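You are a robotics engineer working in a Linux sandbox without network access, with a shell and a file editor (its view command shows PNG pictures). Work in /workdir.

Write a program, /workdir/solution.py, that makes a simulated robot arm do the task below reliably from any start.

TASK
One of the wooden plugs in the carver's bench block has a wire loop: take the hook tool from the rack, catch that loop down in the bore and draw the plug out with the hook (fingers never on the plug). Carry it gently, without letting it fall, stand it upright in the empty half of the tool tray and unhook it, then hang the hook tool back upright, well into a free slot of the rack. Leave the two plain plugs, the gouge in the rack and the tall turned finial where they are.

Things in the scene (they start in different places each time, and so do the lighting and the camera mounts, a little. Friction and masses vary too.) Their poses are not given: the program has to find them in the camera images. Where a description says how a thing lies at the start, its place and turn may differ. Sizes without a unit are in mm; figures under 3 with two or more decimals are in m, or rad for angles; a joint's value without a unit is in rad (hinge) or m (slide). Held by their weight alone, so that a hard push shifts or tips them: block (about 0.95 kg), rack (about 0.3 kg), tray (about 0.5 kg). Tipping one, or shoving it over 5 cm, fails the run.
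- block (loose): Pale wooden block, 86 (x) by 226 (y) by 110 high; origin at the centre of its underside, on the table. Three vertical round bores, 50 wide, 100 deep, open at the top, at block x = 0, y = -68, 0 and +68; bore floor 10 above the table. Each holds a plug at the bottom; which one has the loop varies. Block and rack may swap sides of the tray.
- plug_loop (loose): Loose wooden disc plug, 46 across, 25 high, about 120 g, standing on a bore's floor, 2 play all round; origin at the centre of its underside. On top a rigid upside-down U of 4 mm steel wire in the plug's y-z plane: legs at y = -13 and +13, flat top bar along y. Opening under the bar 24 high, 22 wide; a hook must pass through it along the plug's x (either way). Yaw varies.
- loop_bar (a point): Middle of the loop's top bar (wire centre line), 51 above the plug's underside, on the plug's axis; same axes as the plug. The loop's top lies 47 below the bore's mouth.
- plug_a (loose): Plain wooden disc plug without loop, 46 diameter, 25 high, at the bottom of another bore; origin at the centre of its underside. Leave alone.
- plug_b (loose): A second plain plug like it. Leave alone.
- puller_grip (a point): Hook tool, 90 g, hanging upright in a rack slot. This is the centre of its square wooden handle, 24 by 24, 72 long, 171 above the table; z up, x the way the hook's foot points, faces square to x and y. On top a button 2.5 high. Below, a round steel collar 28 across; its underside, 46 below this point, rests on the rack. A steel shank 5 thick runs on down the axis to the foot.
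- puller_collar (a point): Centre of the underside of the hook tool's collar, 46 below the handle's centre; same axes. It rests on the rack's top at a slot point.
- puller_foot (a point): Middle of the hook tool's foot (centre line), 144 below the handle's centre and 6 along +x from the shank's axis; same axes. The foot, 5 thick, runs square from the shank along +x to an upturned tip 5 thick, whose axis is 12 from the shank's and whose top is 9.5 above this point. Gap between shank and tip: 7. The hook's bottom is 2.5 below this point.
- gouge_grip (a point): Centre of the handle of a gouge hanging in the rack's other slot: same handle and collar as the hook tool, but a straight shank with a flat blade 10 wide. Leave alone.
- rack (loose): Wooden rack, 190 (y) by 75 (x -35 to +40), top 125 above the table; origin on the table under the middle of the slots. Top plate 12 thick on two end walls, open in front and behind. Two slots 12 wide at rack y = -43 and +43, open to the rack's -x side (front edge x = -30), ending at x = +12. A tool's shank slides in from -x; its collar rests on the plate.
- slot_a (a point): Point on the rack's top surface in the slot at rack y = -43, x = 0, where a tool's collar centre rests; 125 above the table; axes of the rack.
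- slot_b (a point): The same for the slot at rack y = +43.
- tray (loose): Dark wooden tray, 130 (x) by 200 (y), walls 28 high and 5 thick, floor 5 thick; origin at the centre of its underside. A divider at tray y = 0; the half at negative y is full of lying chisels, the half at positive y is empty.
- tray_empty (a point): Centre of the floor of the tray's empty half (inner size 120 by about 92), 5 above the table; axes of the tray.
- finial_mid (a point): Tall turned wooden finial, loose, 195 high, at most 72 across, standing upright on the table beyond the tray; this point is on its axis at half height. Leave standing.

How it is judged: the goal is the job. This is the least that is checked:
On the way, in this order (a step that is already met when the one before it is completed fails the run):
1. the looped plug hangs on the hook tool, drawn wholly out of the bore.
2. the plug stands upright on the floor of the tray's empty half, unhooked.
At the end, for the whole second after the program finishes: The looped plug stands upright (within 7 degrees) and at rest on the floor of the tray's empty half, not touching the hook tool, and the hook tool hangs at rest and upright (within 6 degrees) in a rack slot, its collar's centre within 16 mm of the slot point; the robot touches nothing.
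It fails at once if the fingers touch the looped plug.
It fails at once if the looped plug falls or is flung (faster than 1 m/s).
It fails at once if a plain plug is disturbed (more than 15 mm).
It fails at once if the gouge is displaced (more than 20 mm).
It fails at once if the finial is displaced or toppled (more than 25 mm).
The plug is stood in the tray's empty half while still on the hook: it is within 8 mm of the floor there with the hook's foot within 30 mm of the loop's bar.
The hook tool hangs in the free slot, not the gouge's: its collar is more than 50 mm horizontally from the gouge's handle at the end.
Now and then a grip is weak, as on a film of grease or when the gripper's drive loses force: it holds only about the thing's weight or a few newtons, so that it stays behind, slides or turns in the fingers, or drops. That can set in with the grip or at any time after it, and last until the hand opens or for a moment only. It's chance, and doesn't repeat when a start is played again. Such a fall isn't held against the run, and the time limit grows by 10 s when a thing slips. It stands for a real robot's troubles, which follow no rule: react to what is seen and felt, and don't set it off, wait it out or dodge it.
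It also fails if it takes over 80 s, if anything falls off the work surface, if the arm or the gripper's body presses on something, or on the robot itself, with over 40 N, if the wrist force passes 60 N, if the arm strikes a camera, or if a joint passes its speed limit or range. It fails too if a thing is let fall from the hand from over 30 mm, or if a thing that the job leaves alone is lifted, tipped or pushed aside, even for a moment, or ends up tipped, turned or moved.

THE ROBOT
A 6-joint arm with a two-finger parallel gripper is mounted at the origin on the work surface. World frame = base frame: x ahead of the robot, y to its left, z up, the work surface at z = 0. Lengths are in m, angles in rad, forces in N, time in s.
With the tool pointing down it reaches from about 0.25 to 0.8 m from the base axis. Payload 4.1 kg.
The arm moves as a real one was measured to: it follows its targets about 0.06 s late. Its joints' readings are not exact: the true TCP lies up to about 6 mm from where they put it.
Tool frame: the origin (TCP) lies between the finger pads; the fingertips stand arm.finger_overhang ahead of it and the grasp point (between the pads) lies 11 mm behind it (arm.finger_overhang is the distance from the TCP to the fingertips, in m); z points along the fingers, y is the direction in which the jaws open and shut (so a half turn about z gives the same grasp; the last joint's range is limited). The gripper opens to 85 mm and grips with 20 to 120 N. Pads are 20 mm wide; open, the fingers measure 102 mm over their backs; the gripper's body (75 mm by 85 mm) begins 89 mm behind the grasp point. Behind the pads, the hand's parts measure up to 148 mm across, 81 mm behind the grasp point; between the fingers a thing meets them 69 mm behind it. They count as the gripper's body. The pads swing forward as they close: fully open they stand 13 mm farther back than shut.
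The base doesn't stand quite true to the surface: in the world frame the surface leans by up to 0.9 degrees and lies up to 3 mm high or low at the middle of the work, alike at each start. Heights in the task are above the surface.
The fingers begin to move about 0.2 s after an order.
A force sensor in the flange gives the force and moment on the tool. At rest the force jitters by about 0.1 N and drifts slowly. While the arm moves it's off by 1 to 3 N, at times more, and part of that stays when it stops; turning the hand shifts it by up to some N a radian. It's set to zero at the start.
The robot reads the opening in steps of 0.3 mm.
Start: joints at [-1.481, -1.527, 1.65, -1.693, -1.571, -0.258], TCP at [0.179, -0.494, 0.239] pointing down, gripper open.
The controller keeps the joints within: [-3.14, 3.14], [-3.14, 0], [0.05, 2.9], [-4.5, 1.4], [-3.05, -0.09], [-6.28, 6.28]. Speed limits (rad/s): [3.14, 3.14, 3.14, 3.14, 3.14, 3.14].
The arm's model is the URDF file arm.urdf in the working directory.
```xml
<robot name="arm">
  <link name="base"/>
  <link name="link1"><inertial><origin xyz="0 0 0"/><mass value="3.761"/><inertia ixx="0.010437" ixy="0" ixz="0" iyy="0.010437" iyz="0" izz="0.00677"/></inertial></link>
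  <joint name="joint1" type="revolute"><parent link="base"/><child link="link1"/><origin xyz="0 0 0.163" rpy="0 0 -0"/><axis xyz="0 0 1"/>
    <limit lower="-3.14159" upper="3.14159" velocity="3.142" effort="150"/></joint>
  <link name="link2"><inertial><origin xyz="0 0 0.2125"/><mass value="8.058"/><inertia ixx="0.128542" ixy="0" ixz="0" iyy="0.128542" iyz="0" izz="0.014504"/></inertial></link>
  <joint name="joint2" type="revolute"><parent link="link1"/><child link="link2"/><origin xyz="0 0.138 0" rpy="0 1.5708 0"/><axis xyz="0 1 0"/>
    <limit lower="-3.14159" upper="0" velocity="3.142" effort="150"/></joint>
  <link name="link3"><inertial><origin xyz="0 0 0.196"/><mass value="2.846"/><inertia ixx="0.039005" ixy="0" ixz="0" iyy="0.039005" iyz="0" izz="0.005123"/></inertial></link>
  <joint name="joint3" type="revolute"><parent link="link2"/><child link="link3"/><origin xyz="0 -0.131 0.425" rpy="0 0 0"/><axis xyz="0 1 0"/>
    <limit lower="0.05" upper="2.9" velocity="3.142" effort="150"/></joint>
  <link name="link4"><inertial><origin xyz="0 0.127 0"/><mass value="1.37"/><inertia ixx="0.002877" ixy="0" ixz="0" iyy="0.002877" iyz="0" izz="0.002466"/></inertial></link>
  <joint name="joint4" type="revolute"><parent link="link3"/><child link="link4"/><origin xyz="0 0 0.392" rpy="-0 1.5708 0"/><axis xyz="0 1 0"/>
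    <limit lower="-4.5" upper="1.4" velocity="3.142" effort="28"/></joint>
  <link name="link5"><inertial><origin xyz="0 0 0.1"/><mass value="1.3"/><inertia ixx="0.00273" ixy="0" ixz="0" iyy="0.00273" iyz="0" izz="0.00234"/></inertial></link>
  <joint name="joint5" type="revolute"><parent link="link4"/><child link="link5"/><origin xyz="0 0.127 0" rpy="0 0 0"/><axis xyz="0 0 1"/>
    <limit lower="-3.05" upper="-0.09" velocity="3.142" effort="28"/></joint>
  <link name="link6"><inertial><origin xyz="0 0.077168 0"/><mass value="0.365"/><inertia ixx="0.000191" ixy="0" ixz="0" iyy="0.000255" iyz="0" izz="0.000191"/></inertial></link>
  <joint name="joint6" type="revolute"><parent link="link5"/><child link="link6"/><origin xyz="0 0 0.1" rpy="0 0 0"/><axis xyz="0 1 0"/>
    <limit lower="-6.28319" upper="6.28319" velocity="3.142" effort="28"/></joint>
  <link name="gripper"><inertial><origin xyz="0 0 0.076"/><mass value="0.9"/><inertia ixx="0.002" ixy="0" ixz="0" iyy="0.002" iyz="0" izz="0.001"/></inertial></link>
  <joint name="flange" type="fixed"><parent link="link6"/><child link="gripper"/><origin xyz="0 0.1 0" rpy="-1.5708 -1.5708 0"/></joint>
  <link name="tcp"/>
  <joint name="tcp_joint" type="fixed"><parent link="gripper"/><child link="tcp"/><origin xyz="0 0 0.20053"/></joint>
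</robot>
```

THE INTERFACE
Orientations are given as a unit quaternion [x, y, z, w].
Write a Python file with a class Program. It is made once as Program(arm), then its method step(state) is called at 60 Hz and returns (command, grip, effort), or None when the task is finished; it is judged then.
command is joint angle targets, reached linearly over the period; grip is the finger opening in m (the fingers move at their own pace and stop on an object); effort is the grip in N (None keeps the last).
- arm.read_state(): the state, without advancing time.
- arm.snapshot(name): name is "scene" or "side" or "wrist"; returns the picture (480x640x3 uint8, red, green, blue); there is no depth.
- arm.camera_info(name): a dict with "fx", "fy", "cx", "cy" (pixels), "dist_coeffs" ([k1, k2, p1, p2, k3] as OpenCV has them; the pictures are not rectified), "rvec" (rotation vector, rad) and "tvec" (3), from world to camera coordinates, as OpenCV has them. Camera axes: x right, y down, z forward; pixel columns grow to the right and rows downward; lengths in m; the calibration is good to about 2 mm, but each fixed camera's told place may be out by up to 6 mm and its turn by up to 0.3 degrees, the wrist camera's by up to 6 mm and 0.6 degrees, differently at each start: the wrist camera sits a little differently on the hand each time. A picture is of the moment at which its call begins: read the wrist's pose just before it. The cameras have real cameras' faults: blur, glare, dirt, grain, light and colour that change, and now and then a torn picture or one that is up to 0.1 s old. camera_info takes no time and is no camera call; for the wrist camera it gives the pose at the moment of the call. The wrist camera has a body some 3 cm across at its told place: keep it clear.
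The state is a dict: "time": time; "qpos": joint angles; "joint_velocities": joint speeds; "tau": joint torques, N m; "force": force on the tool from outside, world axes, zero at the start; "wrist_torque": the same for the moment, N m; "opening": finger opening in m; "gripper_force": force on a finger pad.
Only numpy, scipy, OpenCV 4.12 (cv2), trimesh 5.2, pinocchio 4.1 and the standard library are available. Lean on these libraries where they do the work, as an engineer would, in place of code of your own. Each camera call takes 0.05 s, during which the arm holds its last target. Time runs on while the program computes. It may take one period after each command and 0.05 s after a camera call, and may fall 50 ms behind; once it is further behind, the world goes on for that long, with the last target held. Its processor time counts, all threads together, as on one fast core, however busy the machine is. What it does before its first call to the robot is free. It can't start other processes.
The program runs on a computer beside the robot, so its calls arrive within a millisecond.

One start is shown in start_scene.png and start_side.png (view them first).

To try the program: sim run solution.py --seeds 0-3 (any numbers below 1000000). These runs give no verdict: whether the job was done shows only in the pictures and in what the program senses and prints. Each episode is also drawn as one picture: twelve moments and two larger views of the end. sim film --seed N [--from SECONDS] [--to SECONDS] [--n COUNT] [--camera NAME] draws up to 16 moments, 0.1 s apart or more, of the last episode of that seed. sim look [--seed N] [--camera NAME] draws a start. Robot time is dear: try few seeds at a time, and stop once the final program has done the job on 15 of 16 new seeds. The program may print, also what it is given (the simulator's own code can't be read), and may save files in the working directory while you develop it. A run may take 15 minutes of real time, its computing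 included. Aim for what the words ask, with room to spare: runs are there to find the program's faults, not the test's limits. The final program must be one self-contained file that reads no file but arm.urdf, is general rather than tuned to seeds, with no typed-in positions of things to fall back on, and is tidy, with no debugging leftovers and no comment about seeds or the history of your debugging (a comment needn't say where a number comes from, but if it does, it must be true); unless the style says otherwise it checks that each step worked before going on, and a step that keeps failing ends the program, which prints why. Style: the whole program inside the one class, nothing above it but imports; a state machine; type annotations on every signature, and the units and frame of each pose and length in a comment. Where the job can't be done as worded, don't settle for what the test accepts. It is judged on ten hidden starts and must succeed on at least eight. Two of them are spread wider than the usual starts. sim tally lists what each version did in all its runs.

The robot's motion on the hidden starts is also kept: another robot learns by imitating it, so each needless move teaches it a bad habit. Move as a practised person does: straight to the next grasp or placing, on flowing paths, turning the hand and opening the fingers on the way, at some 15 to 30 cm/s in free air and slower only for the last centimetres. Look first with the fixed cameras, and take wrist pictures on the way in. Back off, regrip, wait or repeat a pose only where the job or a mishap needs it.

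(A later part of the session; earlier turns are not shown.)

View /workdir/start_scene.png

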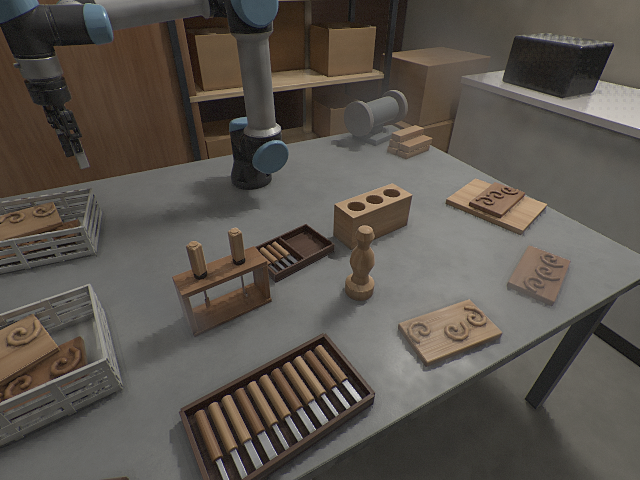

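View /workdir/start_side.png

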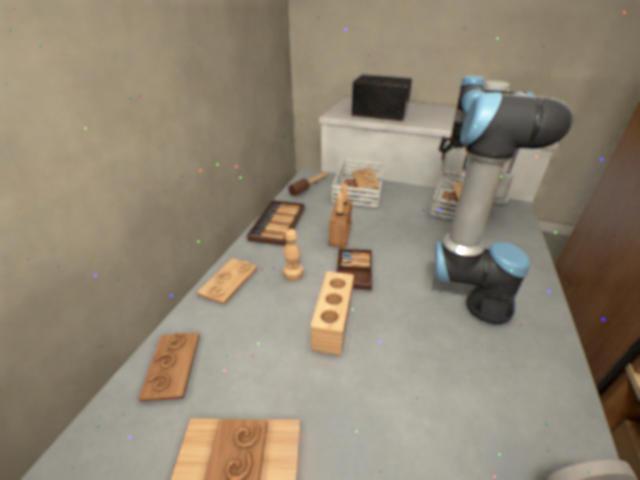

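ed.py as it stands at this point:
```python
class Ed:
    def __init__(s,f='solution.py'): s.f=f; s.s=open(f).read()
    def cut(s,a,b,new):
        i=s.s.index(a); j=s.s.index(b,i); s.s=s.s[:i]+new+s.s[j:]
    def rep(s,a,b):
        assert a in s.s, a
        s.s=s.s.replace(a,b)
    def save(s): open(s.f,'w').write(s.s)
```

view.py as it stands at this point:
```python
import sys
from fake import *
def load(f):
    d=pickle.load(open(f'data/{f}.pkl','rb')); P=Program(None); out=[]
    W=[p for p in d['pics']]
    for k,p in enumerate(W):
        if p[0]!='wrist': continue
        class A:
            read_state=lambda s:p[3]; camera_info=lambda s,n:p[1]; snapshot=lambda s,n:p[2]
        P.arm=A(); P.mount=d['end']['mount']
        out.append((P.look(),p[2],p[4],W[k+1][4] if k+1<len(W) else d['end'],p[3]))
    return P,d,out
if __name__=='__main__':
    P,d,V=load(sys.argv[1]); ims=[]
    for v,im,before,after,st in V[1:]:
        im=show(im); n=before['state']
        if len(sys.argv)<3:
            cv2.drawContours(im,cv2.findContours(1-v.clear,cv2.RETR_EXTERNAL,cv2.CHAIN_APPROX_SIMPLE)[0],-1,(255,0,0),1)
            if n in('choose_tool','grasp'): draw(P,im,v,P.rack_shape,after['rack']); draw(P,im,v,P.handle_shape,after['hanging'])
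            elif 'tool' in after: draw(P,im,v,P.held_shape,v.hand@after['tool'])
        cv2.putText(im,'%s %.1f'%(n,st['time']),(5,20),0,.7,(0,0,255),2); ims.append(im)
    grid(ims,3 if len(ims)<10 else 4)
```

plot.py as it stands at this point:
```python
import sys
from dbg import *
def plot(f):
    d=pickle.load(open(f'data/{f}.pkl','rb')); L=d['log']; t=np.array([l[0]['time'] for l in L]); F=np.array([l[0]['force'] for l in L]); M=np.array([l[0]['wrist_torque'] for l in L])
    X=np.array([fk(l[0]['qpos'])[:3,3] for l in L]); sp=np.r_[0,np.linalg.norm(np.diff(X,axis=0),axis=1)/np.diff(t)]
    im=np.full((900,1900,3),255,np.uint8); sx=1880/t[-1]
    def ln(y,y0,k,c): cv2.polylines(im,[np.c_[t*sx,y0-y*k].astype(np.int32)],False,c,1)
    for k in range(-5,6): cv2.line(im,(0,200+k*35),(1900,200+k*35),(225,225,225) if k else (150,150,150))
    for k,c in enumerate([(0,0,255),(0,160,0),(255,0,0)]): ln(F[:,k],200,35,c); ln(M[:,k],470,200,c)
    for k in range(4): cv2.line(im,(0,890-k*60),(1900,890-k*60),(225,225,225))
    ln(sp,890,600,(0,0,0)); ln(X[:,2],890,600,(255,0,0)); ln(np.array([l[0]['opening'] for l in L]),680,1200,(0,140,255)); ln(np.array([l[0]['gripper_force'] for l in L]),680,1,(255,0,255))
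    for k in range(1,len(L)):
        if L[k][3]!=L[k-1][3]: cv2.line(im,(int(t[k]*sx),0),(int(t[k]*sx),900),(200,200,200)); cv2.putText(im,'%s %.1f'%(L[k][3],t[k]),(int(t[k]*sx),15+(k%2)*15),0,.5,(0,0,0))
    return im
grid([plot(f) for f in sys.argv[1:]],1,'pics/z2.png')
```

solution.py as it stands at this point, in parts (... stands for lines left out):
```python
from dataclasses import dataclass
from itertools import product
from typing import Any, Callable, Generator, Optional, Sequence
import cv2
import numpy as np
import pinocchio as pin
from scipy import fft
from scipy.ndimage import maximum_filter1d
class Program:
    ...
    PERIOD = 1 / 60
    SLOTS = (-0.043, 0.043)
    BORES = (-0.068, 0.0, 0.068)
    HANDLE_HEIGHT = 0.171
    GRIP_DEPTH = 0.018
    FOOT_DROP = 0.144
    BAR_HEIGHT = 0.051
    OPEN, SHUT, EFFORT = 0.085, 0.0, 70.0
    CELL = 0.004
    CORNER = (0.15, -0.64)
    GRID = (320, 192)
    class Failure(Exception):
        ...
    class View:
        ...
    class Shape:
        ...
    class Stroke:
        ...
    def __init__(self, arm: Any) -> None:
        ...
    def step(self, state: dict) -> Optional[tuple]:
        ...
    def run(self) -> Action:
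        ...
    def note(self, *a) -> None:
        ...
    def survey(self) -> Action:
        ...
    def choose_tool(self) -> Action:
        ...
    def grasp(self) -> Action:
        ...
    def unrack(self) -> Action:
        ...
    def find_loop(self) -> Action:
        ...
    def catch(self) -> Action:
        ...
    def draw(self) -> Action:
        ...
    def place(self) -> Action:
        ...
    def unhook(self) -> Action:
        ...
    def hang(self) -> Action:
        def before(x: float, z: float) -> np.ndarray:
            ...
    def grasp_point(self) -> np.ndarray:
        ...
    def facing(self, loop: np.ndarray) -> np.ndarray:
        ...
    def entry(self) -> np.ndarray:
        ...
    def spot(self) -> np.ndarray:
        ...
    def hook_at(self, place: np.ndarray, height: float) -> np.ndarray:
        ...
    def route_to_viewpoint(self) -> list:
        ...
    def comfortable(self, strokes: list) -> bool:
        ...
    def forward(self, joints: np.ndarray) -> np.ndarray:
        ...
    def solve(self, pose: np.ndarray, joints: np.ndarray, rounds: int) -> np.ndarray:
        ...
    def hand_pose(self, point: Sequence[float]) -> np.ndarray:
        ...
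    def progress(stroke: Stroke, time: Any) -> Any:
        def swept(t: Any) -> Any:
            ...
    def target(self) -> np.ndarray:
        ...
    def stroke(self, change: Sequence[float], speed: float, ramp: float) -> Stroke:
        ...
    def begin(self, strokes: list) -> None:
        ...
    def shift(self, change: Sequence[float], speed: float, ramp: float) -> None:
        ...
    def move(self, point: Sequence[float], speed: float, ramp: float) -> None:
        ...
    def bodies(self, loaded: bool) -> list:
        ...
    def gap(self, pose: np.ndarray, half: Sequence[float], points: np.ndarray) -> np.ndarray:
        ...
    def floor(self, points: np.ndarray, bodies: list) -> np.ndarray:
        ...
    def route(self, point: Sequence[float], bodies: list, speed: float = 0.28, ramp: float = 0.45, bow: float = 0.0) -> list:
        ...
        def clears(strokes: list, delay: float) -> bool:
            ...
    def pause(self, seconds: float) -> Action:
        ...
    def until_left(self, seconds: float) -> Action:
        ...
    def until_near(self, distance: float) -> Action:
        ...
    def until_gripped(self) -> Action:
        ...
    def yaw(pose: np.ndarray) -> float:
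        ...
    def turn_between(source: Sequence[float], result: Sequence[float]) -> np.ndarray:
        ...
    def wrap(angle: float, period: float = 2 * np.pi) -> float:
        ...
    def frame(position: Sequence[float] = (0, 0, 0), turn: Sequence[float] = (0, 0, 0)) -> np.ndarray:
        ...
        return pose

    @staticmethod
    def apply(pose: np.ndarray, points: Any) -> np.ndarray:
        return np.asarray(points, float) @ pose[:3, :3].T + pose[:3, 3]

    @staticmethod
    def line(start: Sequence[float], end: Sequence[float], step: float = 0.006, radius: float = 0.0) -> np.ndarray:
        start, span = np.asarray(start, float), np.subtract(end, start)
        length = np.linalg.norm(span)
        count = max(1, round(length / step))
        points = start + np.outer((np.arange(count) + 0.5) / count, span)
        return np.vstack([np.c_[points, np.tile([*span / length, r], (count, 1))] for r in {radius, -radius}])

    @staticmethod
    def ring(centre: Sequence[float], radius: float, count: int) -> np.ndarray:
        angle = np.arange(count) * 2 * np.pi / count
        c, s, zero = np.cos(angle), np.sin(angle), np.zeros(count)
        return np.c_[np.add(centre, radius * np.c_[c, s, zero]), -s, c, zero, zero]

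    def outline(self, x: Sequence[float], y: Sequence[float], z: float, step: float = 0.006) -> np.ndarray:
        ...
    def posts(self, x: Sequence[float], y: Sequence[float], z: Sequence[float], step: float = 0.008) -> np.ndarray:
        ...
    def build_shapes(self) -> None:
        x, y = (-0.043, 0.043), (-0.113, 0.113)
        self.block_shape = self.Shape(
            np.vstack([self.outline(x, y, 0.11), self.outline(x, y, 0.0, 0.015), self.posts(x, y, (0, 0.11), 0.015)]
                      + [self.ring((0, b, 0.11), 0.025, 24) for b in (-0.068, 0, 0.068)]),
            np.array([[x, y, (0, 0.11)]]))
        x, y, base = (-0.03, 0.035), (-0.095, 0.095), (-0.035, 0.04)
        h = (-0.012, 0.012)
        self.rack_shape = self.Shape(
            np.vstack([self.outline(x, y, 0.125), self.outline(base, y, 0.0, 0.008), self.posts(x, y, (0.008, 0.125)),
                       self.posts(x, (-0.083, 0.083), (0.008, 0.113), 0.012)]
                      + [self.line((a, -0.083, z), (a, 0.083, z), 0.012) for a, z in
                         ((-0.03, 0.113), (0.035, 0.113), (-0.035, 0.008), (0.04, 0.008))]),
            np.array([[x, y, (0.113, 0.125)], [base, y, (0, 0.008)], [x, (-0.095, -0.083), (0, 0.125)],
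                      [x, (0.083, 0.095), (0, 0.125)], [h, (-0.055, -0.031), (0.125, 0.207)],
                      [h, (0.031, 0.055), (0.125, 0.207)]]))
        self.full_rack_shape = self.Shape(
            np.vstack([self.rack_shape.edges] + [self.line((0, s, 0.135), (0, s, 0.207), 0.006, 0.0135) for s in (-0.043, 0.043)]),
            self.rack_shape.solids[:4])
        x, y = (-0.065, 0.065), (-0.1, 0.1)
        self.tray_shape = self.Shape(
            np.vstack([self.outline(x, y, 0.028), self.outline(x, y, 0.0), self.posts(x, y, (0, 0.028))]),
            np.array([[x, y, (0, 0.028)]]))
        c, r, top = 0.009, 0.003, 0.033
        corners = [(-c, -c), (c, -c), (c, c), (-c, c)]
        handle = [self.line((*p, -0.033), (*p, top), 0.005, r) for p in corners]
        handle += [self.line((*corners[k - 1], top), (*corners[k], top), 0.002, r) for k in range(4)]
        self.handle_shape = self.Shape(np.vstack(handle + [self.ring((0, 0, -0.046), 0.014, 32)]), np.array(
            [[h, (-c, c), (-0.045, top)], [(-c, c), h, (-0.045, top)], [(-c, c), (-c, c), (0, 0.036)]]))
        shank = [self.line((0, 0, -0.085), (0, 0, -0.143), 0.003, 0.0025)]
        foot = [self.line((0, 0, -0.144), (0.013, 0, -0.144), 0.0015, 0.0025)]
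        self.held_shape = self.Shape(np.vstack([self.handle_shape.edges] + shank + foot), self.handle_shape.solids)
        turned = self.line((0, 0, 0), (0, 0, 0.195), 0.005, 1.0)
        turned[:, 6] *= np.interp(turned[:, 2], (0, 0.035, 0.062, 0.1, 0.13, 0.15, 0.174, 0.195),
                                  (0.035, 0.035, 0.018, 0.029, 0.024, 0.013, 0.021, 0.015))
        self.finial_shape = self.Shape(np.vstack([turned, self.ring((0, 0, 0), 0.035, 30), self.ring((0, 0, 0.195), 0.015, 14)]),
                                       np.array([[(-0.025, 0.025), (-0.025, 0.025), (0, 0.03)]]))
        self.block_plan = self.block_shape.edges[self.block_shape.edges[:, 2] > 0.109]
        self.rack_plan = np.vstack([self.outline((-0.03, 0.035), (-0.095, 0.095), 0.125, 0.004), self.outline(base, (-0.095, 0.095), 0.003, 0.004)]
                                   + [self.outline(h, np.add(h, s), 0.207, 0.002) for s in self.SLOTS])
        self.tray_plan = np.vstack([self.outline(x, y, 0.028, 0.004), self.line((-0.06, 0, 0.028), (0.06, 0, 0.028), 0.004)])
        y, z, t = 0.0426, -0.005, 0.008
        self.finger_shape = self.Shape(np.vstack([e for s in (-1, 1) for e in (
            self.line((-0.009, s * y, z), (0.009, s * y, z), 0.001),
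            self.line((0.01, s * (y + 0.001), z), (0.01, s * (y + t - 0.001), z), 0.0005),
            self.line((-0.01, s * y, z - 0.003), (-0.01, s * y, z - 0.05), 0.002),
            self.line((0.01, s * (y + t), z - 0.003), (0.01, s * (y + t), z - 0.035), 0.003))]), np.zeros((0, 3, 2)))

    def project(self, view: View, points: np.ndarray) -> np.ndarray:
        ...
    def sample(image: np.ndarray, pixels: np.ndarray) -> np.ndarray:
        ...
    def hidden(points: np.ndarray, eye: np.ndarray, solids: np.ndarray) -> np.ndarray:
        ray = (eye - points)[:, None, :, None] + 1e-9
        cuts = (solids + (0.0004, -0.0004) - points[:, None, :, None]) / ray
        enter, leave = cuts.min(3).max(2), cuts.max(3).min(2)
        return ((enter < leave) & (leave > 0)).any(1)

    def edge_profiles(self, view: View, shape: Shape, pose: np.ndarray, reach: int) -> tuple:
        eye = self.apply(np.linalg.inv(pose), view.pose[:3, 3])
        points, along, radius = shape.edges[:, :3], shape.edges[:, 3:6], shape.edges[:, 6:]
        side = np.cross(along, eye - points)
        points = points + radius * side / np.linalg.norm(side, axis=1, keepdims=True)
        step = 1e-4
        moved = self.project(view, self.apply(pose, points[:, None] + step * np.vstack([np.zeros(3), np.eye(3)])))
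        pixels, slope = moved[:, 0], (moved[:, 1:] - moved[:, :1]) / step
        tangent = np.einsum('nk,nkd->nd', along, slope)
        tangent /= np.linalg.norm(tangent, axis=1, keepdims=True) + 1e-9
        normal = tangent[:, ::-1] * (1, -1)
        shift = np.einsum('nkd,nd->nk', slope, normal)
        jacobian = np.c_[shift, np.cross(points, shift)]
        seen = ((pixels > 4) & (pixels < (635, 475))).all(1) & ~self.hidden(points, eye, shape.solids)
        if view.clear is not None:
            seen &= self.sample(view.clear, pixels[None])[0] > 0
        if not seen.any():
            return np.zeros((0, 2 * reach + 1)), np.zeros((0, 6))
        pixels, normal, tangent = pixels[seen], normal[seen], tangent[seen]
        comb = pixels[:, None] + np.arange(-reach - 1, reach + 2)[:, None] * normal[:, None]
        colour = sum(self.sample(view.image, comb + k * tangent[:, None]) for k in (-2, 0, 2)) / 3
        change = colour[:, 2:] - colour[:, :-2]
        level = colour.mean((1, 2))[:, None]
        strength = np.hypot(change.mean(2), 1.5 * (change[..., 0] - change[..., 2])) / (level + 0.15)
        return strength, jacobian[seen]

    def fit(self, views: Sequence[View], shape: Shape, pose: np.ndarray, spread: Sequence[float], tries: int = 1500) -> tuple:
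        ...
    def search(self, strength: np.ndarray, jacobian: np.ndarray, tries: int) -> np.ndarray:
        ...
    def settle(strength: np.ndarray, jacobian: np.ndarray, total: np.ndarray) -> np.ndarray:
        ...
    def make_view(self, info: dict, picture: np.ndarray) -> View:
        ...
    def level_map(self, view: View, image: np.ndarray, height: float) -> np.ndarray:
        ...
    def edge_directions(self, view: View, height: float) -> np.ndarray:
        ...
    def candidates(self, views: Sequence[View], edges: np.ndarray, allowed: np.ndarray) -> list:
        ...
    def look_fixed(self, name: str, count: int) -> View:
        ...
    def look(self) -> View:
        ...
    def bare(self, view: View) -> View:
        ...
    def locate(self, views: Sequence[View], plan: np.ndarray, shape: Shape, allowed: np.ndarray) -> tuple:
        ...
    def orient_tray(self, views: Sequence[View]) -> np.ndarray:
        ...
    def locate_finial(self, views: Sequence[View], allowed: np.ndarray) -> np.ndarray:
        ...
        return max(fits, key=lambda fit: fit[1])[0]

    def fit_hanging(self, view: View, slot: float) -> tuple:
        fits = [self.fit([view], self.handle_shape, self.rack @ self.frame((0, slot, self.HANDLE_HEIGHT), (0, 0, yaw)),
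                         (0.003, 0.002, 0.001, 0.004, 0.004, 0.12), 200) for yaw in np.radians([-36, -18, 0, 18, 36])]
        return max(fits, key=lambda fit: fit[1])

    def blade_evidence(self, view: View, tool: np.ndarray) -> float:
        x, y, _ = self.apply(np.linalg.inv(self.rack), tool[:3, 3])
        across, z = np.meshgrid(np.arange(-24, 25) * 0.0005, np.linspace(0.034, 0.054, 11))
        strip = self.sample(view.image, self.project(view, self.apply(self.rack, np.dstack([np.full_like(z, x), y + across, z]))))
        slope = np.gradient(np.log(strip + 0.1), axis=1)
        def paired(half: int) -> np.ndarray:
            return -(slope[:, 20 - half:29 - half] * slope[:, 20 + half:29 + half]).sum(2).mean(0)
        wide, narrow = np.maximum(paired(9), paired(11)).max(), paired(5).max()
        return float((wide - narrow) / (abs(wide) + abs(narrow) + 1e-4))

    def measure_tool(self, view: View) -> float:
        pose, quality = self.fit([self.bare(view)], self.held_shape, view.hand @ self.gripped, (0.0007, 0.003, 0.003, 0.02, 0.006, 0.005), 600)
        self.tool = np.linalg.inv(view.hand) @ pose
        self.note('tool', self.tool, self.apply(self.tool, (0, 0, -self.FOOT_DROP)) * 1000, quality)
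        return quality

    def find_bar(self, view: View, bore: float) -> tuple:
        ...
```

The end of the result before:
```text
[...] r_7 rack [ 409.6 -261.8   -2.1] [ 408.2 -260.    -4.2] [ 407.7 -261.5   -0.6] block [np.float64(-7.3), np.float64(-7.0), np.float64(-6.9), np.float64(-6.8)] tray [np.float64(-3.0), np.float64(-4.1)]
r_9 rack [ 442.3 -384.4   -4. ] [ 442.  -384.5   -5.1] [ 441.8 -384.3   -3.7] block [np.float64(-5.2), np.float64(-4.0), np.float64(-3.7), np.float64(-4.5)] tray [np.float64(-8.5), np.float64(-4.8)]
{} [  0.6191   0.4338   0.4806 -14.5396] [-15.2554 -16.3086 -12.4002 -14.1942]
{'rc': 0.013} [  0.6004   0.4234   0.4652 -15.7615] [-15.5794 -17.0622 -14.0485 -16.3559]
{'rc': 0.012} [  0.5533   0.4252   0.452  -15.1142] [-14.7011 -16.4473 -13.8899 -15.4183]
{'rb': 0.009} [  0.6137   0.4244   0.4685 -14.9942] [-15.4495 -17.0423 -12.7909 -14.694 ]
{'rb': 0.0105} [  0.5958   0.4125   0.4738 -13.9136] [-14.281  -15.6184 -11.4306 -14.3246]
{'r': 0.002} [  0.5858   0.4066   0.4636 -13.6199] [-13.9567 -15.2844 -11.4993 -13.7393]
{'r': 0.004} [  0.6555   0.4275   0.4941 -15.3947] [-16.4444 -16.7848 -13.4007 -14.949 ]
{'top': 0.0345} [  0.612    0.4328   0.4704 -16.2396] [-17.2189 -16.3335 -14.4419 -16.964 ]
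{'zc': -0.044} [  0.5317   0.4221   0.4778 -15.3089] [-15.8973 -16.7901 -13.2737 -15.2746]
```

```bash
cd /workdir; python3 - <<'E'
from ed import Ed
e=Ed()
e.rep("""        change = colour[:, 2:] - colour[:, :-2]
        level = colour.mean((1, 2))[:, None]
""","""        level = colour.mean((1, 2))[:, None]
        if reach < 10:
            colour = colour ** 2 / (2 * level[..., None] + 1e-3)
        change = colour[:, 2:] - colour[:, :-2]
""")
e.save()
E
cat > a.py <<'E'
from view import *
D={f:load(f) for f in ['r_5','r_6','r_7','r_9']}
def shape(P,rc=.0135,rb=.0095,r=.004,top=.036,zc=-.046,held=False,lo=-.036):
    c=.012-r; h=(-.012,.012); t=top-r
    co=[(-c,-c),(c,-c),(c,c),(-c,c)]
    E=[P.line((*p,-.035),(*p,t),.006,r) for p in co]+[P.line((*co[k-1],t),(*co[k],t),.002,r) for k in range(4)]
    E+=[P.line(a,b,.002) for s in (-.012,.012) for a,b in (((s,-c,lo),(s,c,lo)),((-c,s,lo),(c,s,lo)))]
    E+=[P.ring((0,0,zc),rc,36),P.ring((0,0,.0385),rb,28)]
    return P.Shape(np.vstack(E),np.array([[h,(-c,c),(-.045,t)],[(-c,c),h,(-.045,t)],[(-c,c),(-c,c),(0,top)],[(-.007,.007),(-.007,.007),(0,.0385)]]))
for f,(P,d,V) in D.items():
    P.handle_shape=shape(P); P.rack=V[1][3]['rack']; print(f)
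    for k in (1,2):
      P.rack=V[k][3]['rack']
      for y in P.SLOTS:
        F=[P.fit([V[k][0]],P.handle_shape,P.rack@P.frame((0,y,.171),(0,0,a)),[.003,.002,.001,.003,.003,.1],200) for a in np.radians([-36,-18,0,18,36])]
        h,q=max(F,key=lambda f:f[1]); print('   ',k,vec(np.linalg.inv(P.rack)@h),[round(f[1],2) for f in F])
# in-hand rows of each feature against the planned pose
for f,(P,d,V) in D.items():
    G=V[3][2]['tool']; print(f)
    parts={'far':P.line((-.006,.008,.032),(.006,.008,.032),.001,.004),'far2':P.line((-.006,-.008,.032),(.006,-.008,.032),.001,.004)}
    sol=shape(P).solids; R=P.ring((0,0,.0385),.0095,60); C=P.ring((0,0,-.046),.0135,80)
    near=np.sign(G[0,1])
    parts={'far':P.line((-.006,-near*.008,.032),(.006,-near*.008,.032),.001,.004),'button':R[near*R[:,1]>.006],'lo':P.line((-.006,near*.012,-.036),(.006,near*.012,-.036),.001),'collar':C[near*C[:,1]>.011],'foot':P.line((.003,0,-.144),(.012,0,-.144),.001)}
    for k in range(3,10):
        v=P.bare(V[k][0]); o=[]
        for n,E in parts.items():
            s,J=P.edge_profiles(v,P.Shape(E,sol if n=='far' else sol[:0]),v.hand@G,9); m=np.mean([r if j[1]*near>0 else r[::-1] for r,j in zip(s,J)],0)
            o.append('%s %+.1f (%.2f)'%(n,(m.argmax()-9)/abs(J[:,1]).mean()*1000,m.max()))
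        print('   ',k,*o)
E
python3 a.py
```

```text
r_5
    1 [ -0.7 -43.2 171.2   0.    0.1  12.1] [0.55, 0.51, 0.53, 0.58, 0.55]
    1 [ -1.2  42.7 171.1   0.1   0.1  25.7] [0.53, 0.54, 0.53, 0.6, 0.62]
    2 [  0.3 -42.2 169.9   0.    0.1   1.3] [0.3, 0.46, 0.53, 0.49, 0.31]
    2 [  0.9  43.2 171.2  -0.    0.1  -6.6] [0.35, 0.52, 0.51, 0.38, 0.36]
r_6
    1 [ -0.2 -43.  171.2  -0.    0.   40. ] [0.43, 0.39, 0.41, 0.43, 0.49]
    1 [ -2.6  42.4 171.6   0.1   0.    6.9] [0.44, 0.44, 0.54, 0.53, 0.38]
    2 [ -1.4 -43.1 170.7  -0.1   0.   18.7] [0.34, 0.28, 0.49, 0.49, 0.48]
    2 [ -3.8  42.7 170.7   0.1  -0.1  19.6] [0.28, 0.4, 0.38, 0.43, 0.4]
r_7
    1 [ -1.  -43.8 172.7  -0.1  -0.  -21.1] [0.63, 0.64, 0.63, 0.46, 0.57]
    1 [  1.2  45.7 170.2   0.   -0.  -21.2] [0.52, 0.66, 0.59, 0.46, 0.33]
    2 [  1.8 -43.3 171.1   0.    0.2 -20.7] [0.36, 0.41, 0.34, 0.3, 0.37]
    2 [ -1.8  42.4 170.9  -0.1  -0.   43.6] [0.44, 0.45, 0.41, 0.4, 0.47]
r_9
    1 [  0.3 -43.  171.6  -0.1  -0.  -44.7] [0.61, 0.48, 0.44, 0.6, 0.59]
    1 [  1.2  42.9 171.3  -0.   -0.  -39.5] [0.6, 0.53, 0.45, 0.42, 0.58]
    2 [  2.7 -42.8 170.   -0.1  -0.   23.4] [0.34, 0.28, 0.34, 0.39, 0.39]
    2 [  1.1  43.3 170.8   0.   -0.  -16.4] [0.39, 0.43, 0.43, 0.35, 0.26]
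r_5
    3 far +0.3 (0.28) button -1.4 (0.13) lo -0.4 (0.52) collar -4.4 (0.66) foot +0.7 (0.08)
    4 far +0.3 (0.19) button -0.3 (0.17) lo +4.0 (0.97) collar +0.5 (0.56) foot +1.3 (0.26)
    5 far +0.3 (0.22) button -1.4 (0.18) lo +4.0 (0.81) collar +0.5 (0.50) foot -2.6 (0.68)
    6 far +0.3 (0.21) button -1.0 (0.18) lo +4.0 (0.71) collar +0.5 (0.50) foot -2.6 (0.16)
    7 far +0.3 (0.19) button -1.0 (0.15) lo +4.0 (0.39) collar +1.0 (0.34) foot +3.3 (0.12)
    8 far +0.3 (0.19) button -1.4 (0.16) lo -0.9 (0.33) collar -4.4 (0.36) foot -2.6 (0.29)
    9 far +0.0 (0.16) button -1.0 (0.14) lo +4.0 (0.42) collar +0.5 (0.36) foot +0.7 (0.21)
r_6
    3 far +0.0 (0.10) button +2.6 (0.07) lo -0.4 (0.26) collar -4.3 (0.27) foot +0.0 (0.02)
    4 far +0.0 (0.11) button +3.0 (0.06) lo -0.9 (0.22) collar -4.3 (0.21) foot -2.0 (0.11)
    5 far +0.3 (0.09) button +3.0 (0.04) lo +3.9 (0.21) collar +1.0 (0.25) foot -1.3 (0.14)
    6 far +0.3 (0.11) button +3.0 (0.02) lo +3.9 (0.21) collar +1.0 (0.26) foot -2.0 (0.07)
    7 far +0.3 (0.07) button +2.0 (0.02) lo +0.0 (0.22) collar -4.3 (0.32) foot -1.3 (0.06)
    8 far +0.0 (0.08) button +2.3 (0.02) lo +0.0 (0.20) collar -4.3 (0.29) foot -0.7 (0.16)
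    9 far +0.0 (0.11) button +2.3 (0.07) lo -0.4 (0.24) collar +1.0 (0.21) foot -2.0 (0.03)
r_7
    3 far +1.0 (0.13) button -0.3 (0.12) lo -1.7 (0.28) collar -4.3 (0.13) foot -2.6 (0.05)
    4 far +0.7 (0.27) button +3.0 (0.04) lo +3.5 (0.47) collar -0.5 (0.30) foot +0.7 (0.20)
    5 far +0.7 (0.21) button -1.7 (0.03) lo +3.1 (0.29) collar -0.5 (0.30) foot -5.3 (0.31)
    6 far +0.7 (0.16) button -1.3 (0.03) lo -1.3 (0.26) collar -4.3 (0.20) foot -4.6 (0.09)
    7 far +0.7 (0.22) button +2.7 (0.06) lo -1.3 (0.26) collar -4.3 (0.20) foot +1.3 (0.09)
    8 far +0.7 (0.22) button +2.7 (0.07) lo -1.3 (0.26) collar -4.3 (0.23) foot -4.6 (0.27)
    9 far +0.7 (0.20) button -0.3 (0.11) lo +3.1 (0.20) collar -0.5 (0.19) foot +1.3 (0.12)
r_9
    3 far -0.7 (0.17) button +1.7 (0.04) lo -2.2 (0.21) collar -0.5 (0.11) foot -0.7 (0.06)
    4 far -1.0 (0.14) button +2.3 (0.03) lo +3.1 (0.38) collar -1.0 (0.25) foot +0.7 (0.23)
    5 far -0.7 (0.39) button +1.7 (0.04) lo +3.1 (0.31) collar -1.0 (0.28) foot -4.6 (0.26)
    6 far -1.0 (0.35) button +1.7 (0.05) lo +3.1 (0.30) collar -1.0 (0.28) foot +1.3 (0.12)
    7 far -0.7 (0.13) button +1.7 (0.06) lo -2.2 (0.28) collar -4.3 (0.14) foot +1.3 (0.12)
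    8 far -0.7 (0.13) button +1.7 (0.06) lo -1.8 (0.31) collar -4.3 (0.15) foot +0.7 (0.14)
    9 far -0.7 (0.28) button -2.3 (0.03) lo +3.1 (0.23) collar -1.0 (0.18) foot +1.3 (0.08)
```

```bash
cd /workdir; python3 - <<'E'
from ed import Ed
e=Ed()
e.rep("(0.0004, -0.0004)","(1e-5, -1e-5)")
e.rep("np.tile([*span / length, r], (count, 1))] for r in {radius, -radius}])","np.tile([*span / length, r, *dark], (count, 1))] for r in {radius, -radius}])")
e.rep("step: float = 0.006, radius: float = 0.0) -> np.ndarray:\n        start, span","step: float = 0.006, radius: float = 0.0,\n             dark: Sequence[float] = (0, 0, 0)) -> np.ndarray:\n        start, span")
e.rep("radius: float, count: int) -> np.ndarray:","radius: float, count: int, dark: bool = False) -> np.ndarray:")
e.rep("-s, c, zero, zero]","-s, c, zero, zero, -dark * c, -dark * s, zero]")
e.rep("shape.edges[:, 6:]","shape.edges[:, 6:7]")
e.rep("0.025, 24)","0.025, 24, True)")
e.rep("        strength = np.hypot(change.mean(2), 1.5 * (change[..., 0] - change[..., 2])) / (level + 0.15)\n","""        between = colour[:, 1:-1] + 0.02
        shade = change.mean(2)
        tint = change - shade[..., None] * between / between.mean(2, keepdims=True)
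        strength = np.sqrt(shade ** 2 + 3 * (tint ** 2).sum(2)) / (level + 0.15)
        darker = (shape.edges[seen, 7:] * shift[seen]).sum(1, keepdims=True)
        strength[shade * darker > 0] *= 0.15
""")
e.cut("        c, r, top = 0.009","        turned =",'''        c, r, top = 0.008, 0.004, 0.032
        corners = [(-c, -c), (c, -c), (c, c), (-c, c)]
        sides = [self.line((*p, -0.035), (*p, top), 0.006, r) for p in corners]
        crown = [self.line((*corners[k - 1], top), (*corners[k], top), 0.0015, r) for k in range(4)]
        collar = [self.line(a, b, 0.002, dark=(0, 0, -1)) for s in h for a, b in (
            ((s, -c, -0.036), (s, c, -0.036)), ((-c, s, -0.036), (c, s, -0.036)))]
        collar.append(self.ring((0, 0, -0.046), 0.014, 40, True))
        wood = np.array([[h, (-c, c), (-0.036, top)], [(-c, c), h, (-0.036, top)], [(-c, c), (-c, c), (0, 0.036)]])
        self.handle_shape = self.Shape(np.vstack(sides + crown + collar), wood)
        shank = [self.line((0, 0, -0.1), (0, 0, -0.143), 0.003, 0.0025)]
        foot = [self.line((0.003, 0, -0.144), (0.013, 0, -0.144), 0.0015, 0.0025)]
        ends = np.vstack(crown + collar)
        self.held_shape = self.Shape(np.vstack([ends[(abs(ends[:, 3]) > 0.7) & (abs(ends[:, 0]) < 0.007)]] + shank + foot), wood)
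''')
e.cut("    def blade_evidence","    def measure_tool",'''    def blade_evidence(self, view: View, slot: float) -> float:
        across, z = np.meshgrid(np.arange(-26, 27) * 0.0005, np.r_[np.linspace(0.06, 0.078, 10), np.linspace(0.034, 0.052, 10)])
        strip = self.sample(view.image, self.project(view, self.apply(self.rack, np.dstack([0 * z, slot + across, z]))))
        slope = np.gradient(np.log(strip + 0.1), axis=1)
        slope = np.concatenate([slope, 3 * (slope - slope.mean(2, keepdims=True))], 2)
        halves = np.arange(4, 15)
        pairs = np.array([-(slope[:, 16 - k:37 - k] * slope[:, 16 + k:37 + k]).sum(2) for k in halves])
        pairs = np.sign(pairs) * np.sqrt(abs(pairs))
        shank, end = pairs[:, :10].mean(1), pairs[:, 10:].mean(1)
        centre = (shank[:3].max(0) + end.max(0)).argmax()
        self.note('pairs', centre - 10, shank[:, centre] * 100, end[:, centre] * 100)
        weight = np.maximum(end[:, centre], 0) ** 2 + 1e-9
        return float(weight @ halves / weight.sum())

''')
e.save()
E
cat > a.py <<'E'
from view import *
D={f:load(f) for f in ['r_5','r_6','r_7','r_9']}
for f,(P,d,V) in D.items():
    print(f,d['end']['slot']); P.rack=V[1][3]['rack']
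    P.note=lambda *a: print('      ',a[1],a[2].round(1),a[3].round(1))
    for y in P.SLOTS: print('   ',P.blade_evidence(V[1][0],y))
    for k in (2,-1):
      P.rack=V[2][3]['rack']
      for y in P.SLOTS:
        F=[P.fit([V[k][0]],P.handle_shape,P.rack@P.frame((0,y,.171),(0,0,a)),[.003,.002,.001,.003,.003,.1],200) for a in np.radians([-36,-18,0,18,36])]
        h,q=max(F,key=lambda f:f[1]); print('   ',k,vec(np.linalg.inv(P.rack)@h),[(round(f[1],2),int(vec(np.linalg.inv(P.rack)@f[0])[5])) for f in F])
    for k in range(3,10):
        v=P.bare(V[k][0]); h,q=P.fit([v],P.held_shape,v.hand@V[3][2]['tool'],(.0007,.002,.006,.015,.006,.003),1500); T=np.linalg.inv(v.hand)@h
        print('   ',k,vec(T),(P.apply(T,(0,0,-.144))*1000).round(1),round(q,2))
E
python3 a.py
```

```text
r_5 -0.043
       0 [15.8 15.6 13.9 11.2  8.1  5.3  3.1  1.6  0.6  0.3  0.2] [ 5.2  6.1  6.5  6.4  5.6  4.3  2.2 -0.2 -1.  -0.8 -0.7]
    6.427196244073783
       0 [15.8 15.3 13.5 11.1  8.3  5.4  3.1  1.6  0.8  0.5  0.3] [1.6 2.6 4.  5.8 7.2 8.3 8.9 9.2 9.  8.1 6.5]
    10.422229251540168
    2 [  0.1 -42.8 170.3   0.1   0.1   5. ] [(0.25, -28), (0.45, 0), (0.49, 3), (0.5, 5), (0.31, 29)]
    2 [ -1.2  44.4 171.1   0.   -0.   14.4] [(0.4, -35), (0.43, -14), (0.41, 8), (0.46, 14), (0.37, 31)]
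    -1 [  1.4 -43.4 170.9   0.1  -0.    5.5] [(0.33, -36), (0.5, 2), (0.52, 3), (0.52, 5), (0.25, 38)]
    -1 [ -0.4  42.1 171.    0.    0.1  19.6] [(0.36, -35), (0.34, -21), (0.43, -3), (0.44, 19), (0.34, 37)]
    3 [   0.    -0.2  -18.4 -179.1    0.1  -90. ] [ -2.1  -0.3 125.6] 0.38
    4 [   0.     0.1  -17.9 -179.8   -0.   -90. ] [ -0.5   0.2 126.1] 0.79
    5 [  -0.4    0.5  -17.2 -179.8   -0.2  -90. ] [ -0.9   0.9 126.8] 0.65
    6 [   0.2   -0.1  -18.4 -179.6    0.1  -90. ] [ -0.8  -0.3 125.6] 0.7
    7 [   0.1   -0.1  -18.2 -179.7    0.   -90. ] [ -0.8  -0.1 125.8] 0.69
    8 [  -0.7    0.3  -16.7 -179.8   -0.2  -90. ] [ -1.1   0.9 127.3] 0.65
    9 [   0.2    0.1  -17.9 -179.5   -0.1  -90. ] [ -1.1   0.4 126.1] 0.72
r_6 0.043
       -1 [ 4.   5.4  5.5  4.4  2.6  0.4 -0.4 -0.3  0.8  1.5  1.7] [1.6 2.  2.4 2.7 3.1 3.2 3.4 3.4 3.3 3.  2.2]
    9.66911208763401
       1 [3.1 3.4 3.5 3.3 2.9 2.4 1.9 1.3 1.  0.5 0.2] [2.7 2.8 2.7 2.5 2.3 1.8 1.3 0.8 0.3 0.3 0.7]
    6.450253417873785
    2 [ -1.3 -43.  170.6  -0.1   0.   18.8] [(0.3, -42), (0.35, -15), (0.47, 17), (0.47, 18), (0.48, 18)]
    2 [ -3.9  42.7 170.1   0.1  -0.   21.9] [(0.29, -39), (0.37, 0), (0.4, 5), (0.43, 21), (0.4, 27)]
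    -1 [ -1.4 -43.2 170.4   0.    0.1  18.9] [(0.32, -41), (0.24, -12), (0.54, 16), (0.58, 17), (0.59, 18)]
    -1 [  0.6  42.7 170.6   0.1   0.   12.8] [(0.28, -39), (0.32, -11), (0.5, 10), (0.5, 12), (0.32, 29)]
    3 [  -0.     0.3  -18.2 -179.4   -0.2  -90. ] [ -1.5   0.7 125.7] 0.32
    4 [ -0.8   0.2 -17.1 179.6  -0.1 -90. ] [  0.1   0.6 126.9] 0.57
    5 [ -1.2   0.2 -16.  179.3   0.  -90. ] [  0.6   0.2 128. ] 0.49
    6 [ -0.3   0.1 -17.5 179.8   0.2 -90. ] [  0.3  -0.3 126.5] 0.55
    7 [ -0.4   0.1 -17.  179.7   0.1 -90. ] [  0.3  -0.1 127. ] 0.45
    8 [ -0.   -0.2 -18.  179.6   0.  -90. ] [  1.1  -0.2 126. ] 0.51
    9 [ -0.2  -0.1 -17.6 179.8   0.  -90. ] [  0.3  -0.1 126.4] 0.51
r_7 -0.043
       -1 [16.3 16.2 14.6 11.9  8.8  5.8  3.5  1.9  1.   0.6  0.4] [13.1 12.3 10.5  8.   4.6  0.6 -2.  -2.  -1.5 -0.8 -0.5]
    5.256740861228986
       4 [16.4 16.4 15.4 13.8 11.8  9.7  7.6  5.2  2.8 -1.4 -2.4] [14.2 14.9 14.4 13.3 11.8 10.2  8.5  6.6  4.6  2.3 -1. ]
    6.685693213993493
    2 [  2.  -43.4 170.9   0.1   0.  -19.6] [(0.43, -25), (0.46, -19), (0.43, -13), (0.28, 11), (0.3, 40)]
    2 [ -1.4  42.2 170.5   0.    0.  -33.6] [(0.53, -33), (0.53, -31), (0.36, 7), (0.36, 20), (0.51, 50)]
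    -1 [ -0.3 -44.8 171.1  -0.   -0.  -23.3] [(0.47, -23), (0.47, -22), (0.43, -19), (0.26, 18), (0.28, 42)]
    -1 [ -0.9  42.3 170.3   0.1   0.1 -35.9] [(0.59, -35), (0.59, -32), (0.27, -6), (0.42, 37), (0.53, 50)]
    3 [  -1.5    0.2  -14.8 -178.7   -0.1  -90. ] [ -4.9   0.4 129.2] 0.25
    4 [  -2.     0.   -13.4 -179.9   -0.   -90. ] [ -2.3   0.1 130.6] 0.73
    5 [  -1.6    0.1  -14.3 -179.5   -0.   -90. ] [ -2.8   0.2 129.7] 0.7
    6 [  -1.4   -0.5  -14.8 -179.3    0.3  -90. ] [ -3.2  -1.3 129.2] 0.5
    7 [  -0.9   -0.6  -15.6 -179.1    0.4  -90. ] [ -3.2  -1.7 128.4] 0.52
    8 [  -1.8   -0.3  -13.8 -179.5    0.4  -90. ] [ -3.2  -1.3 130.2] 0.66
    9 [ -2.5   0.  -12.5 179.9  -0.  -90. ] [ -2.2   0.  131.5] 0.61
r_9 0.043
       0 [ 4.1  4.6  4.5  4.   3.1  2.1  1.2  0.5  0.  -0.1 -0.2] [1.6 2.5 3.2 3.8 4.2 4.2 4.1 3.7 3.2 2.6 2.1]
    9.064894370661014
       -1 [11.3 11.2 10.1  8.4  6.2  4.   2.2  0.9  0.1 -0.2 -0.2] [0.4 0.7 1.  1.1 1.1 1.4 1.7 1.8 1.8 1.7 1.5]
    10.598577774838374
    2 [  1.7 -42.8 170.4  -0.1  -0.   27.2] [(0.34, -42), (0.28, -16), (0.38, 2), (0.47, 27), (0.41, 30)]
    2 [  2.6  43.2 171.6   0.    0.2  -2.8] [(0.34, -23), (0.37, -16), (0.41, -2), (0.32, 5), (0.28, 37)]
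    -1 [  1.7 -42.9 171.   -0.    0.   27.4] [(0.31, -51), (0.28, -17), (0.23, 11), (0.46, 24), (0.47, 27)]
    -1 [ -0.1  41.  171.2   0.    0.  -19.7] [(0.39, -21), (0.4, -19), (0.35, -11), (0.24, 15), (0.23, 38)]
    3 [  -2.1    0.7  -16.3 -179.5   -0.3  -90. ] [ -3.2   1.5 127.7] 0.35
    4 [ -2.3   0.1 -15.2 180.   -0.  -90. ] [ -2.2   0.2 128.8] 0.65
    5 [  -1.9    0.2  -16.1 -179.8   -0.   -90. ] [ -2.4   0.3 127.9] 0.54
    6 [  -1.6    0.3  -17.1 -179.6    0.   -90. ] [ -2.6   0.3 126.9] 0.51
    7 [  -1.7    0.1  -16.6 -179.6    0.   -90. ] [ -2.7   0.  127.4] 0.48
    8 [  -2.     0.3  -15.7 -179.8   -0.2  -90. ] [ -2.6   0.8 128.3] 0.58
    9 [ -2.4   0.1 -15.3 179.7  -0.  -90. ] [ -1.6   0.2 128.7] 0.6
```

```bash
cd /workdir; cat > a.py <<'E'
from view import *
S=[];T=[]
for f in ['r_5','r_6','r_7','r_9']:
    P,d,V=load(f); P.rack=V[1][3]['rack']; v=V[1][0]
    for y in P.SLOTS:
        a,z=np.meshgrid(np.arange(-100,100)*2e-4,np.arange(475,25,-1)*2e-4)
        S.append(show(P.sample(v.image,P.project(v,P.apply(P.rack,np.dstack([0*z,y+a,z]))))))
    v,im,_,a,_=V[2]; c=P.project(v,P.apply(a['hanging'],(0,0,.01))).astype(int)-67
    im=cv2.resize(show(im)[c[1]:c[1]+134,c[0]:c[0]+134],None,fx=3,fy=3,interpolation=cv2.INTER_CUBIC)[:400,:400]; draw(P,im,v,P.handle_shape,a['hanging'],3,off=c); T.append(im)
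cv2.imwrite('pics/z.png',np.vstack([np.hstack(S),np.hstack(T)]))
E
python3 a.py
```

View /workdir/pics/z.png

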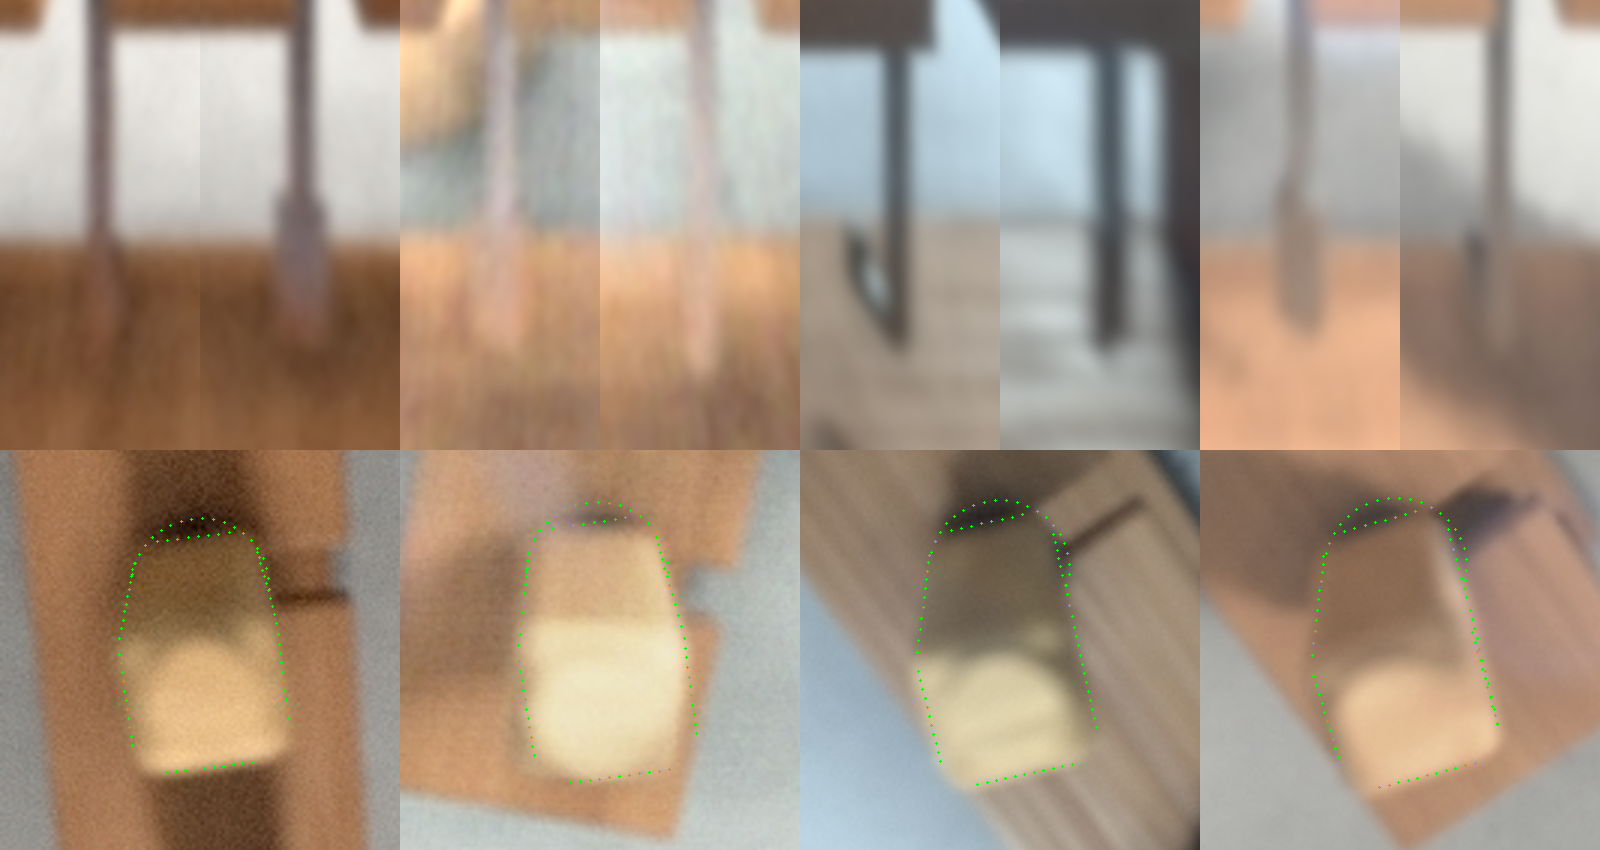

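```bash
cd /workdir; python3 - <<'E'
from ed import Ed
e=Ed()
e.cut("    def blade_evidence","    def measure_tool",'''    def blade_evidence(self, view: View, slot: float) -> float:
        step = 0.00025
        across, z = np.meshgrid(np.arange(-50, 51) * step, np.r_[np.linspace(0.061, 0.077, 12), np.linspace(0.036, 0.052, 12)])
        strip = self.sample(view.image, self.project(view, self.apply(self.rack, np.dstack([0 * z, slot + across, z]))))
        slope = cv2.Sobel(cv2.GaussianBlur(np.log(strip + 0.1), (9, 1), 0), -1, 1, 0, ksize=1)
        slope = np.concatenate([slope, 3 * (slope - slope.mean(2, keepdims=True))], 2)
        opposed = -(slope[:12, 24:57] * slope[:12, 44:77]).sum(2)
        centre = 34 + np.sqrt(np.maximum(opposed, 0)).sum(0).argmax()
        offsets = np.arange(4, 30)
        growth = []
        for side in (-1, 1):
            edge = np.linalg.norm(slope[:, centre + side * offsets].reshape(2, 4, 3, len(offsets), 6).mean(2), axis=3).mean(1)
            weight = (edge - edge.min(1, keepdims=True)) ** 4 + 1e-20
            shank, end = weight @ offsets / weight.sum(1) * step
            growth.append(end - min(shank, 0.0032))
            self.note('side', centre - 50, shank * 1000, end * 1000)
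        return min(growth)

''')
e.rep("(*corners[k], top), 0.0015, r)","(*corners[k], top), 0.0008, r)")
e.rep("self.line(a, b, 0.002, dark","self.line(a, b, 0.0013, dark")
e.rep("0.014, 40, True","0.0135, 32, True")
e.save()
E
cat > a.py <<'E'
from view import *
D={f:load(f) for f in ['r_5','r_6','r_7','r_9']}
for f,(P,d,V) in D.items():
    print(f,d['end']['slot']); P.rack=V[1][3]['rack']
    P.note=lambda *a: print('      ',np.round(a[1:],1),end='')
    for y in P.SLOTS: print('   %.2f'%(1000*P.blade_evidence(V[1][0],y)))
    for k in (2,-1):
      P.rack=V[2][3]['rack']
      for y in [d['end']['slot']]:
        F=[P.fit([V[k][0]],P.handle_shape,P.rack@P.frame((0,y,.171),(0,0,a)),[.003,.002,.001,.002,.002,.08],500) for a in np.radians([-36,-18,0,18,36])]
        h,q=max(F,key=lambda f:f[1]); print('   ',k,vec(np.linalg.inv(P.rack)@h),[(round(f[1],2),int(vec(np.linalg.inv(P.rack)@f[0])[5])) for f in F])
for f in ['w_5','w_17']:
    d=pickle.load(open(f'data/{f}.pkl','rb')); P.mount=np.eye(4)
    class A:
        read_state=lambda s:p[3]; camera_info=lambda s,n:p[1]; snapshot=lambda s,n:p[2]
    P.arm=A(); p=d['pics'][2]; v=P.look(); h,q=P.fit([P.bare(v)],P.finger_shape,v.hand,[.004]*3+[.006]*3,6000); P.mount=np.linalg.inv(h)@v.hand; print(f,vec(P.mount))
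    for p in d['pics'][4:7]:
        v=P.look(); o=d['rack']; P.rack,q=P.fit([v],P.rack_shape,P.frame((o[0],o[1],-.004),(0,0,o[2])),[.007,.007,.004,.008,.008,.04],4000)
        for y in P.SLOTS: print('   %.2f'%(1000*P.blade_evidence(v,y)))
E
python3 a.py
```

```text
r_5 -0.043
       [0.  2.4 2.7]       [0.  2.3 3.1]   0.30
       [1.  2.3 5.3]       [1.  2.3 5.4]   3.00
    2 [  0.2 -42.5 169.5   0.1   0.1   5.1] [(0.26, -29), (0.5, 1), (0.57, 3), (0.58, 5), (0.32, 17)]
    -1 [  1.2 -43.3 170.5   0.1   0.    4.6] [(0.32, -35), (0.48, 2), (0.52, 3), (0.55, 4), (0.27, 38)]
r_6 0.043
       [0.  3.  6.4]       [0.  2.8 4.1]   1.35
       [3.  3.3 3.5]       [3.  2.8 2.8]   -0.00
    2 [ -5.2  42.7 170.8   0.1  -0.1   1.7] [(0.31, -37), (0.42, -1), (0.46, 1), (0.44, 22), (0.44, 26)]
    -1 [  0.6  42.8 170.5   0.    0.   11.1] [(0.27, -42), (0.31, -9), (0.54, 11), (0.5, 13), (0.34, 29)]
r_7 -0.043
       [-3.   2.3  2.4]       [-3.   2.4  2.3]   -0.14
       [7.  2.5 2.7]       [7.  2.7 3. ]   0.19
    2 [  1.8 -43.7 171.3   0.1   0.  -20. ] [(0.38, -26), (0.39, -20), (0.37, -6), (0.25, 6), (0.29, 42)]
    -1 [ -0.2 -44.6 170.8   0.    0.  -22.4] [(0.44, -23), (0.44, -22), (0.25, -4), (0.25, 10), (0.27, 43)]
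r_9 0.043
       [0.  2.8 4.7]       [0.  2.6 4.2]   1.58
       [-1.   2.4  4.7]       [-1.   2.3  2.8]   0.58
    2 [  2.8  43.3 171.6   0.    0.1  -2. ] [(0.34, -23), (0.39, -16), (0.42, -2), (0.28, 5), (0.25, 37)]
    -1 [ -0.1  41.  171.2   0.    0.  -19. ] [(0.42, -20), (0.43, -19), (0.38, -13), (0.27, 8), (0.24, 40)]
w_5 [-4.6 -2.1 -2.3 -0.   0.1 -0.4]
       [1.  2.3 3.4]       [1.  2.2 3.8]   1.07
       [4.  2.4 5.6]       [4.  2.6 6.6]   3.24
       [0.  2.2 3.2]       [0.  2.3 3.9]   0.93
       [2.  2.2 5.7]       [2.  2.2 5.9]   3.52
       [0.  2.2 2.2]       [0.  2.4 2.9]   0.00
       [2.  2.4 5. ]       [2.  2.3 5.1]   2.57
w_17 [-3.7  0.2  4.2  0.2  0.1 -0.3]
       [-6.   1.6  1.7]       [-6.   3.8  4.9]   0.03
       [0.  2.4 5.9]       [0.  2.7 6.7]   3.47
       [1.  3.1 2.4]       [1.  3.2 2.8]   -0.72
       [5.  2.7 6.8]       [5.  1.9 5.3]   3.34
       [0.  2.5 2.6]       [0.  2.5 3.2]   0.08
       [0.  2.3 5.5]       [0.  2.5 6. ]   3.15
```

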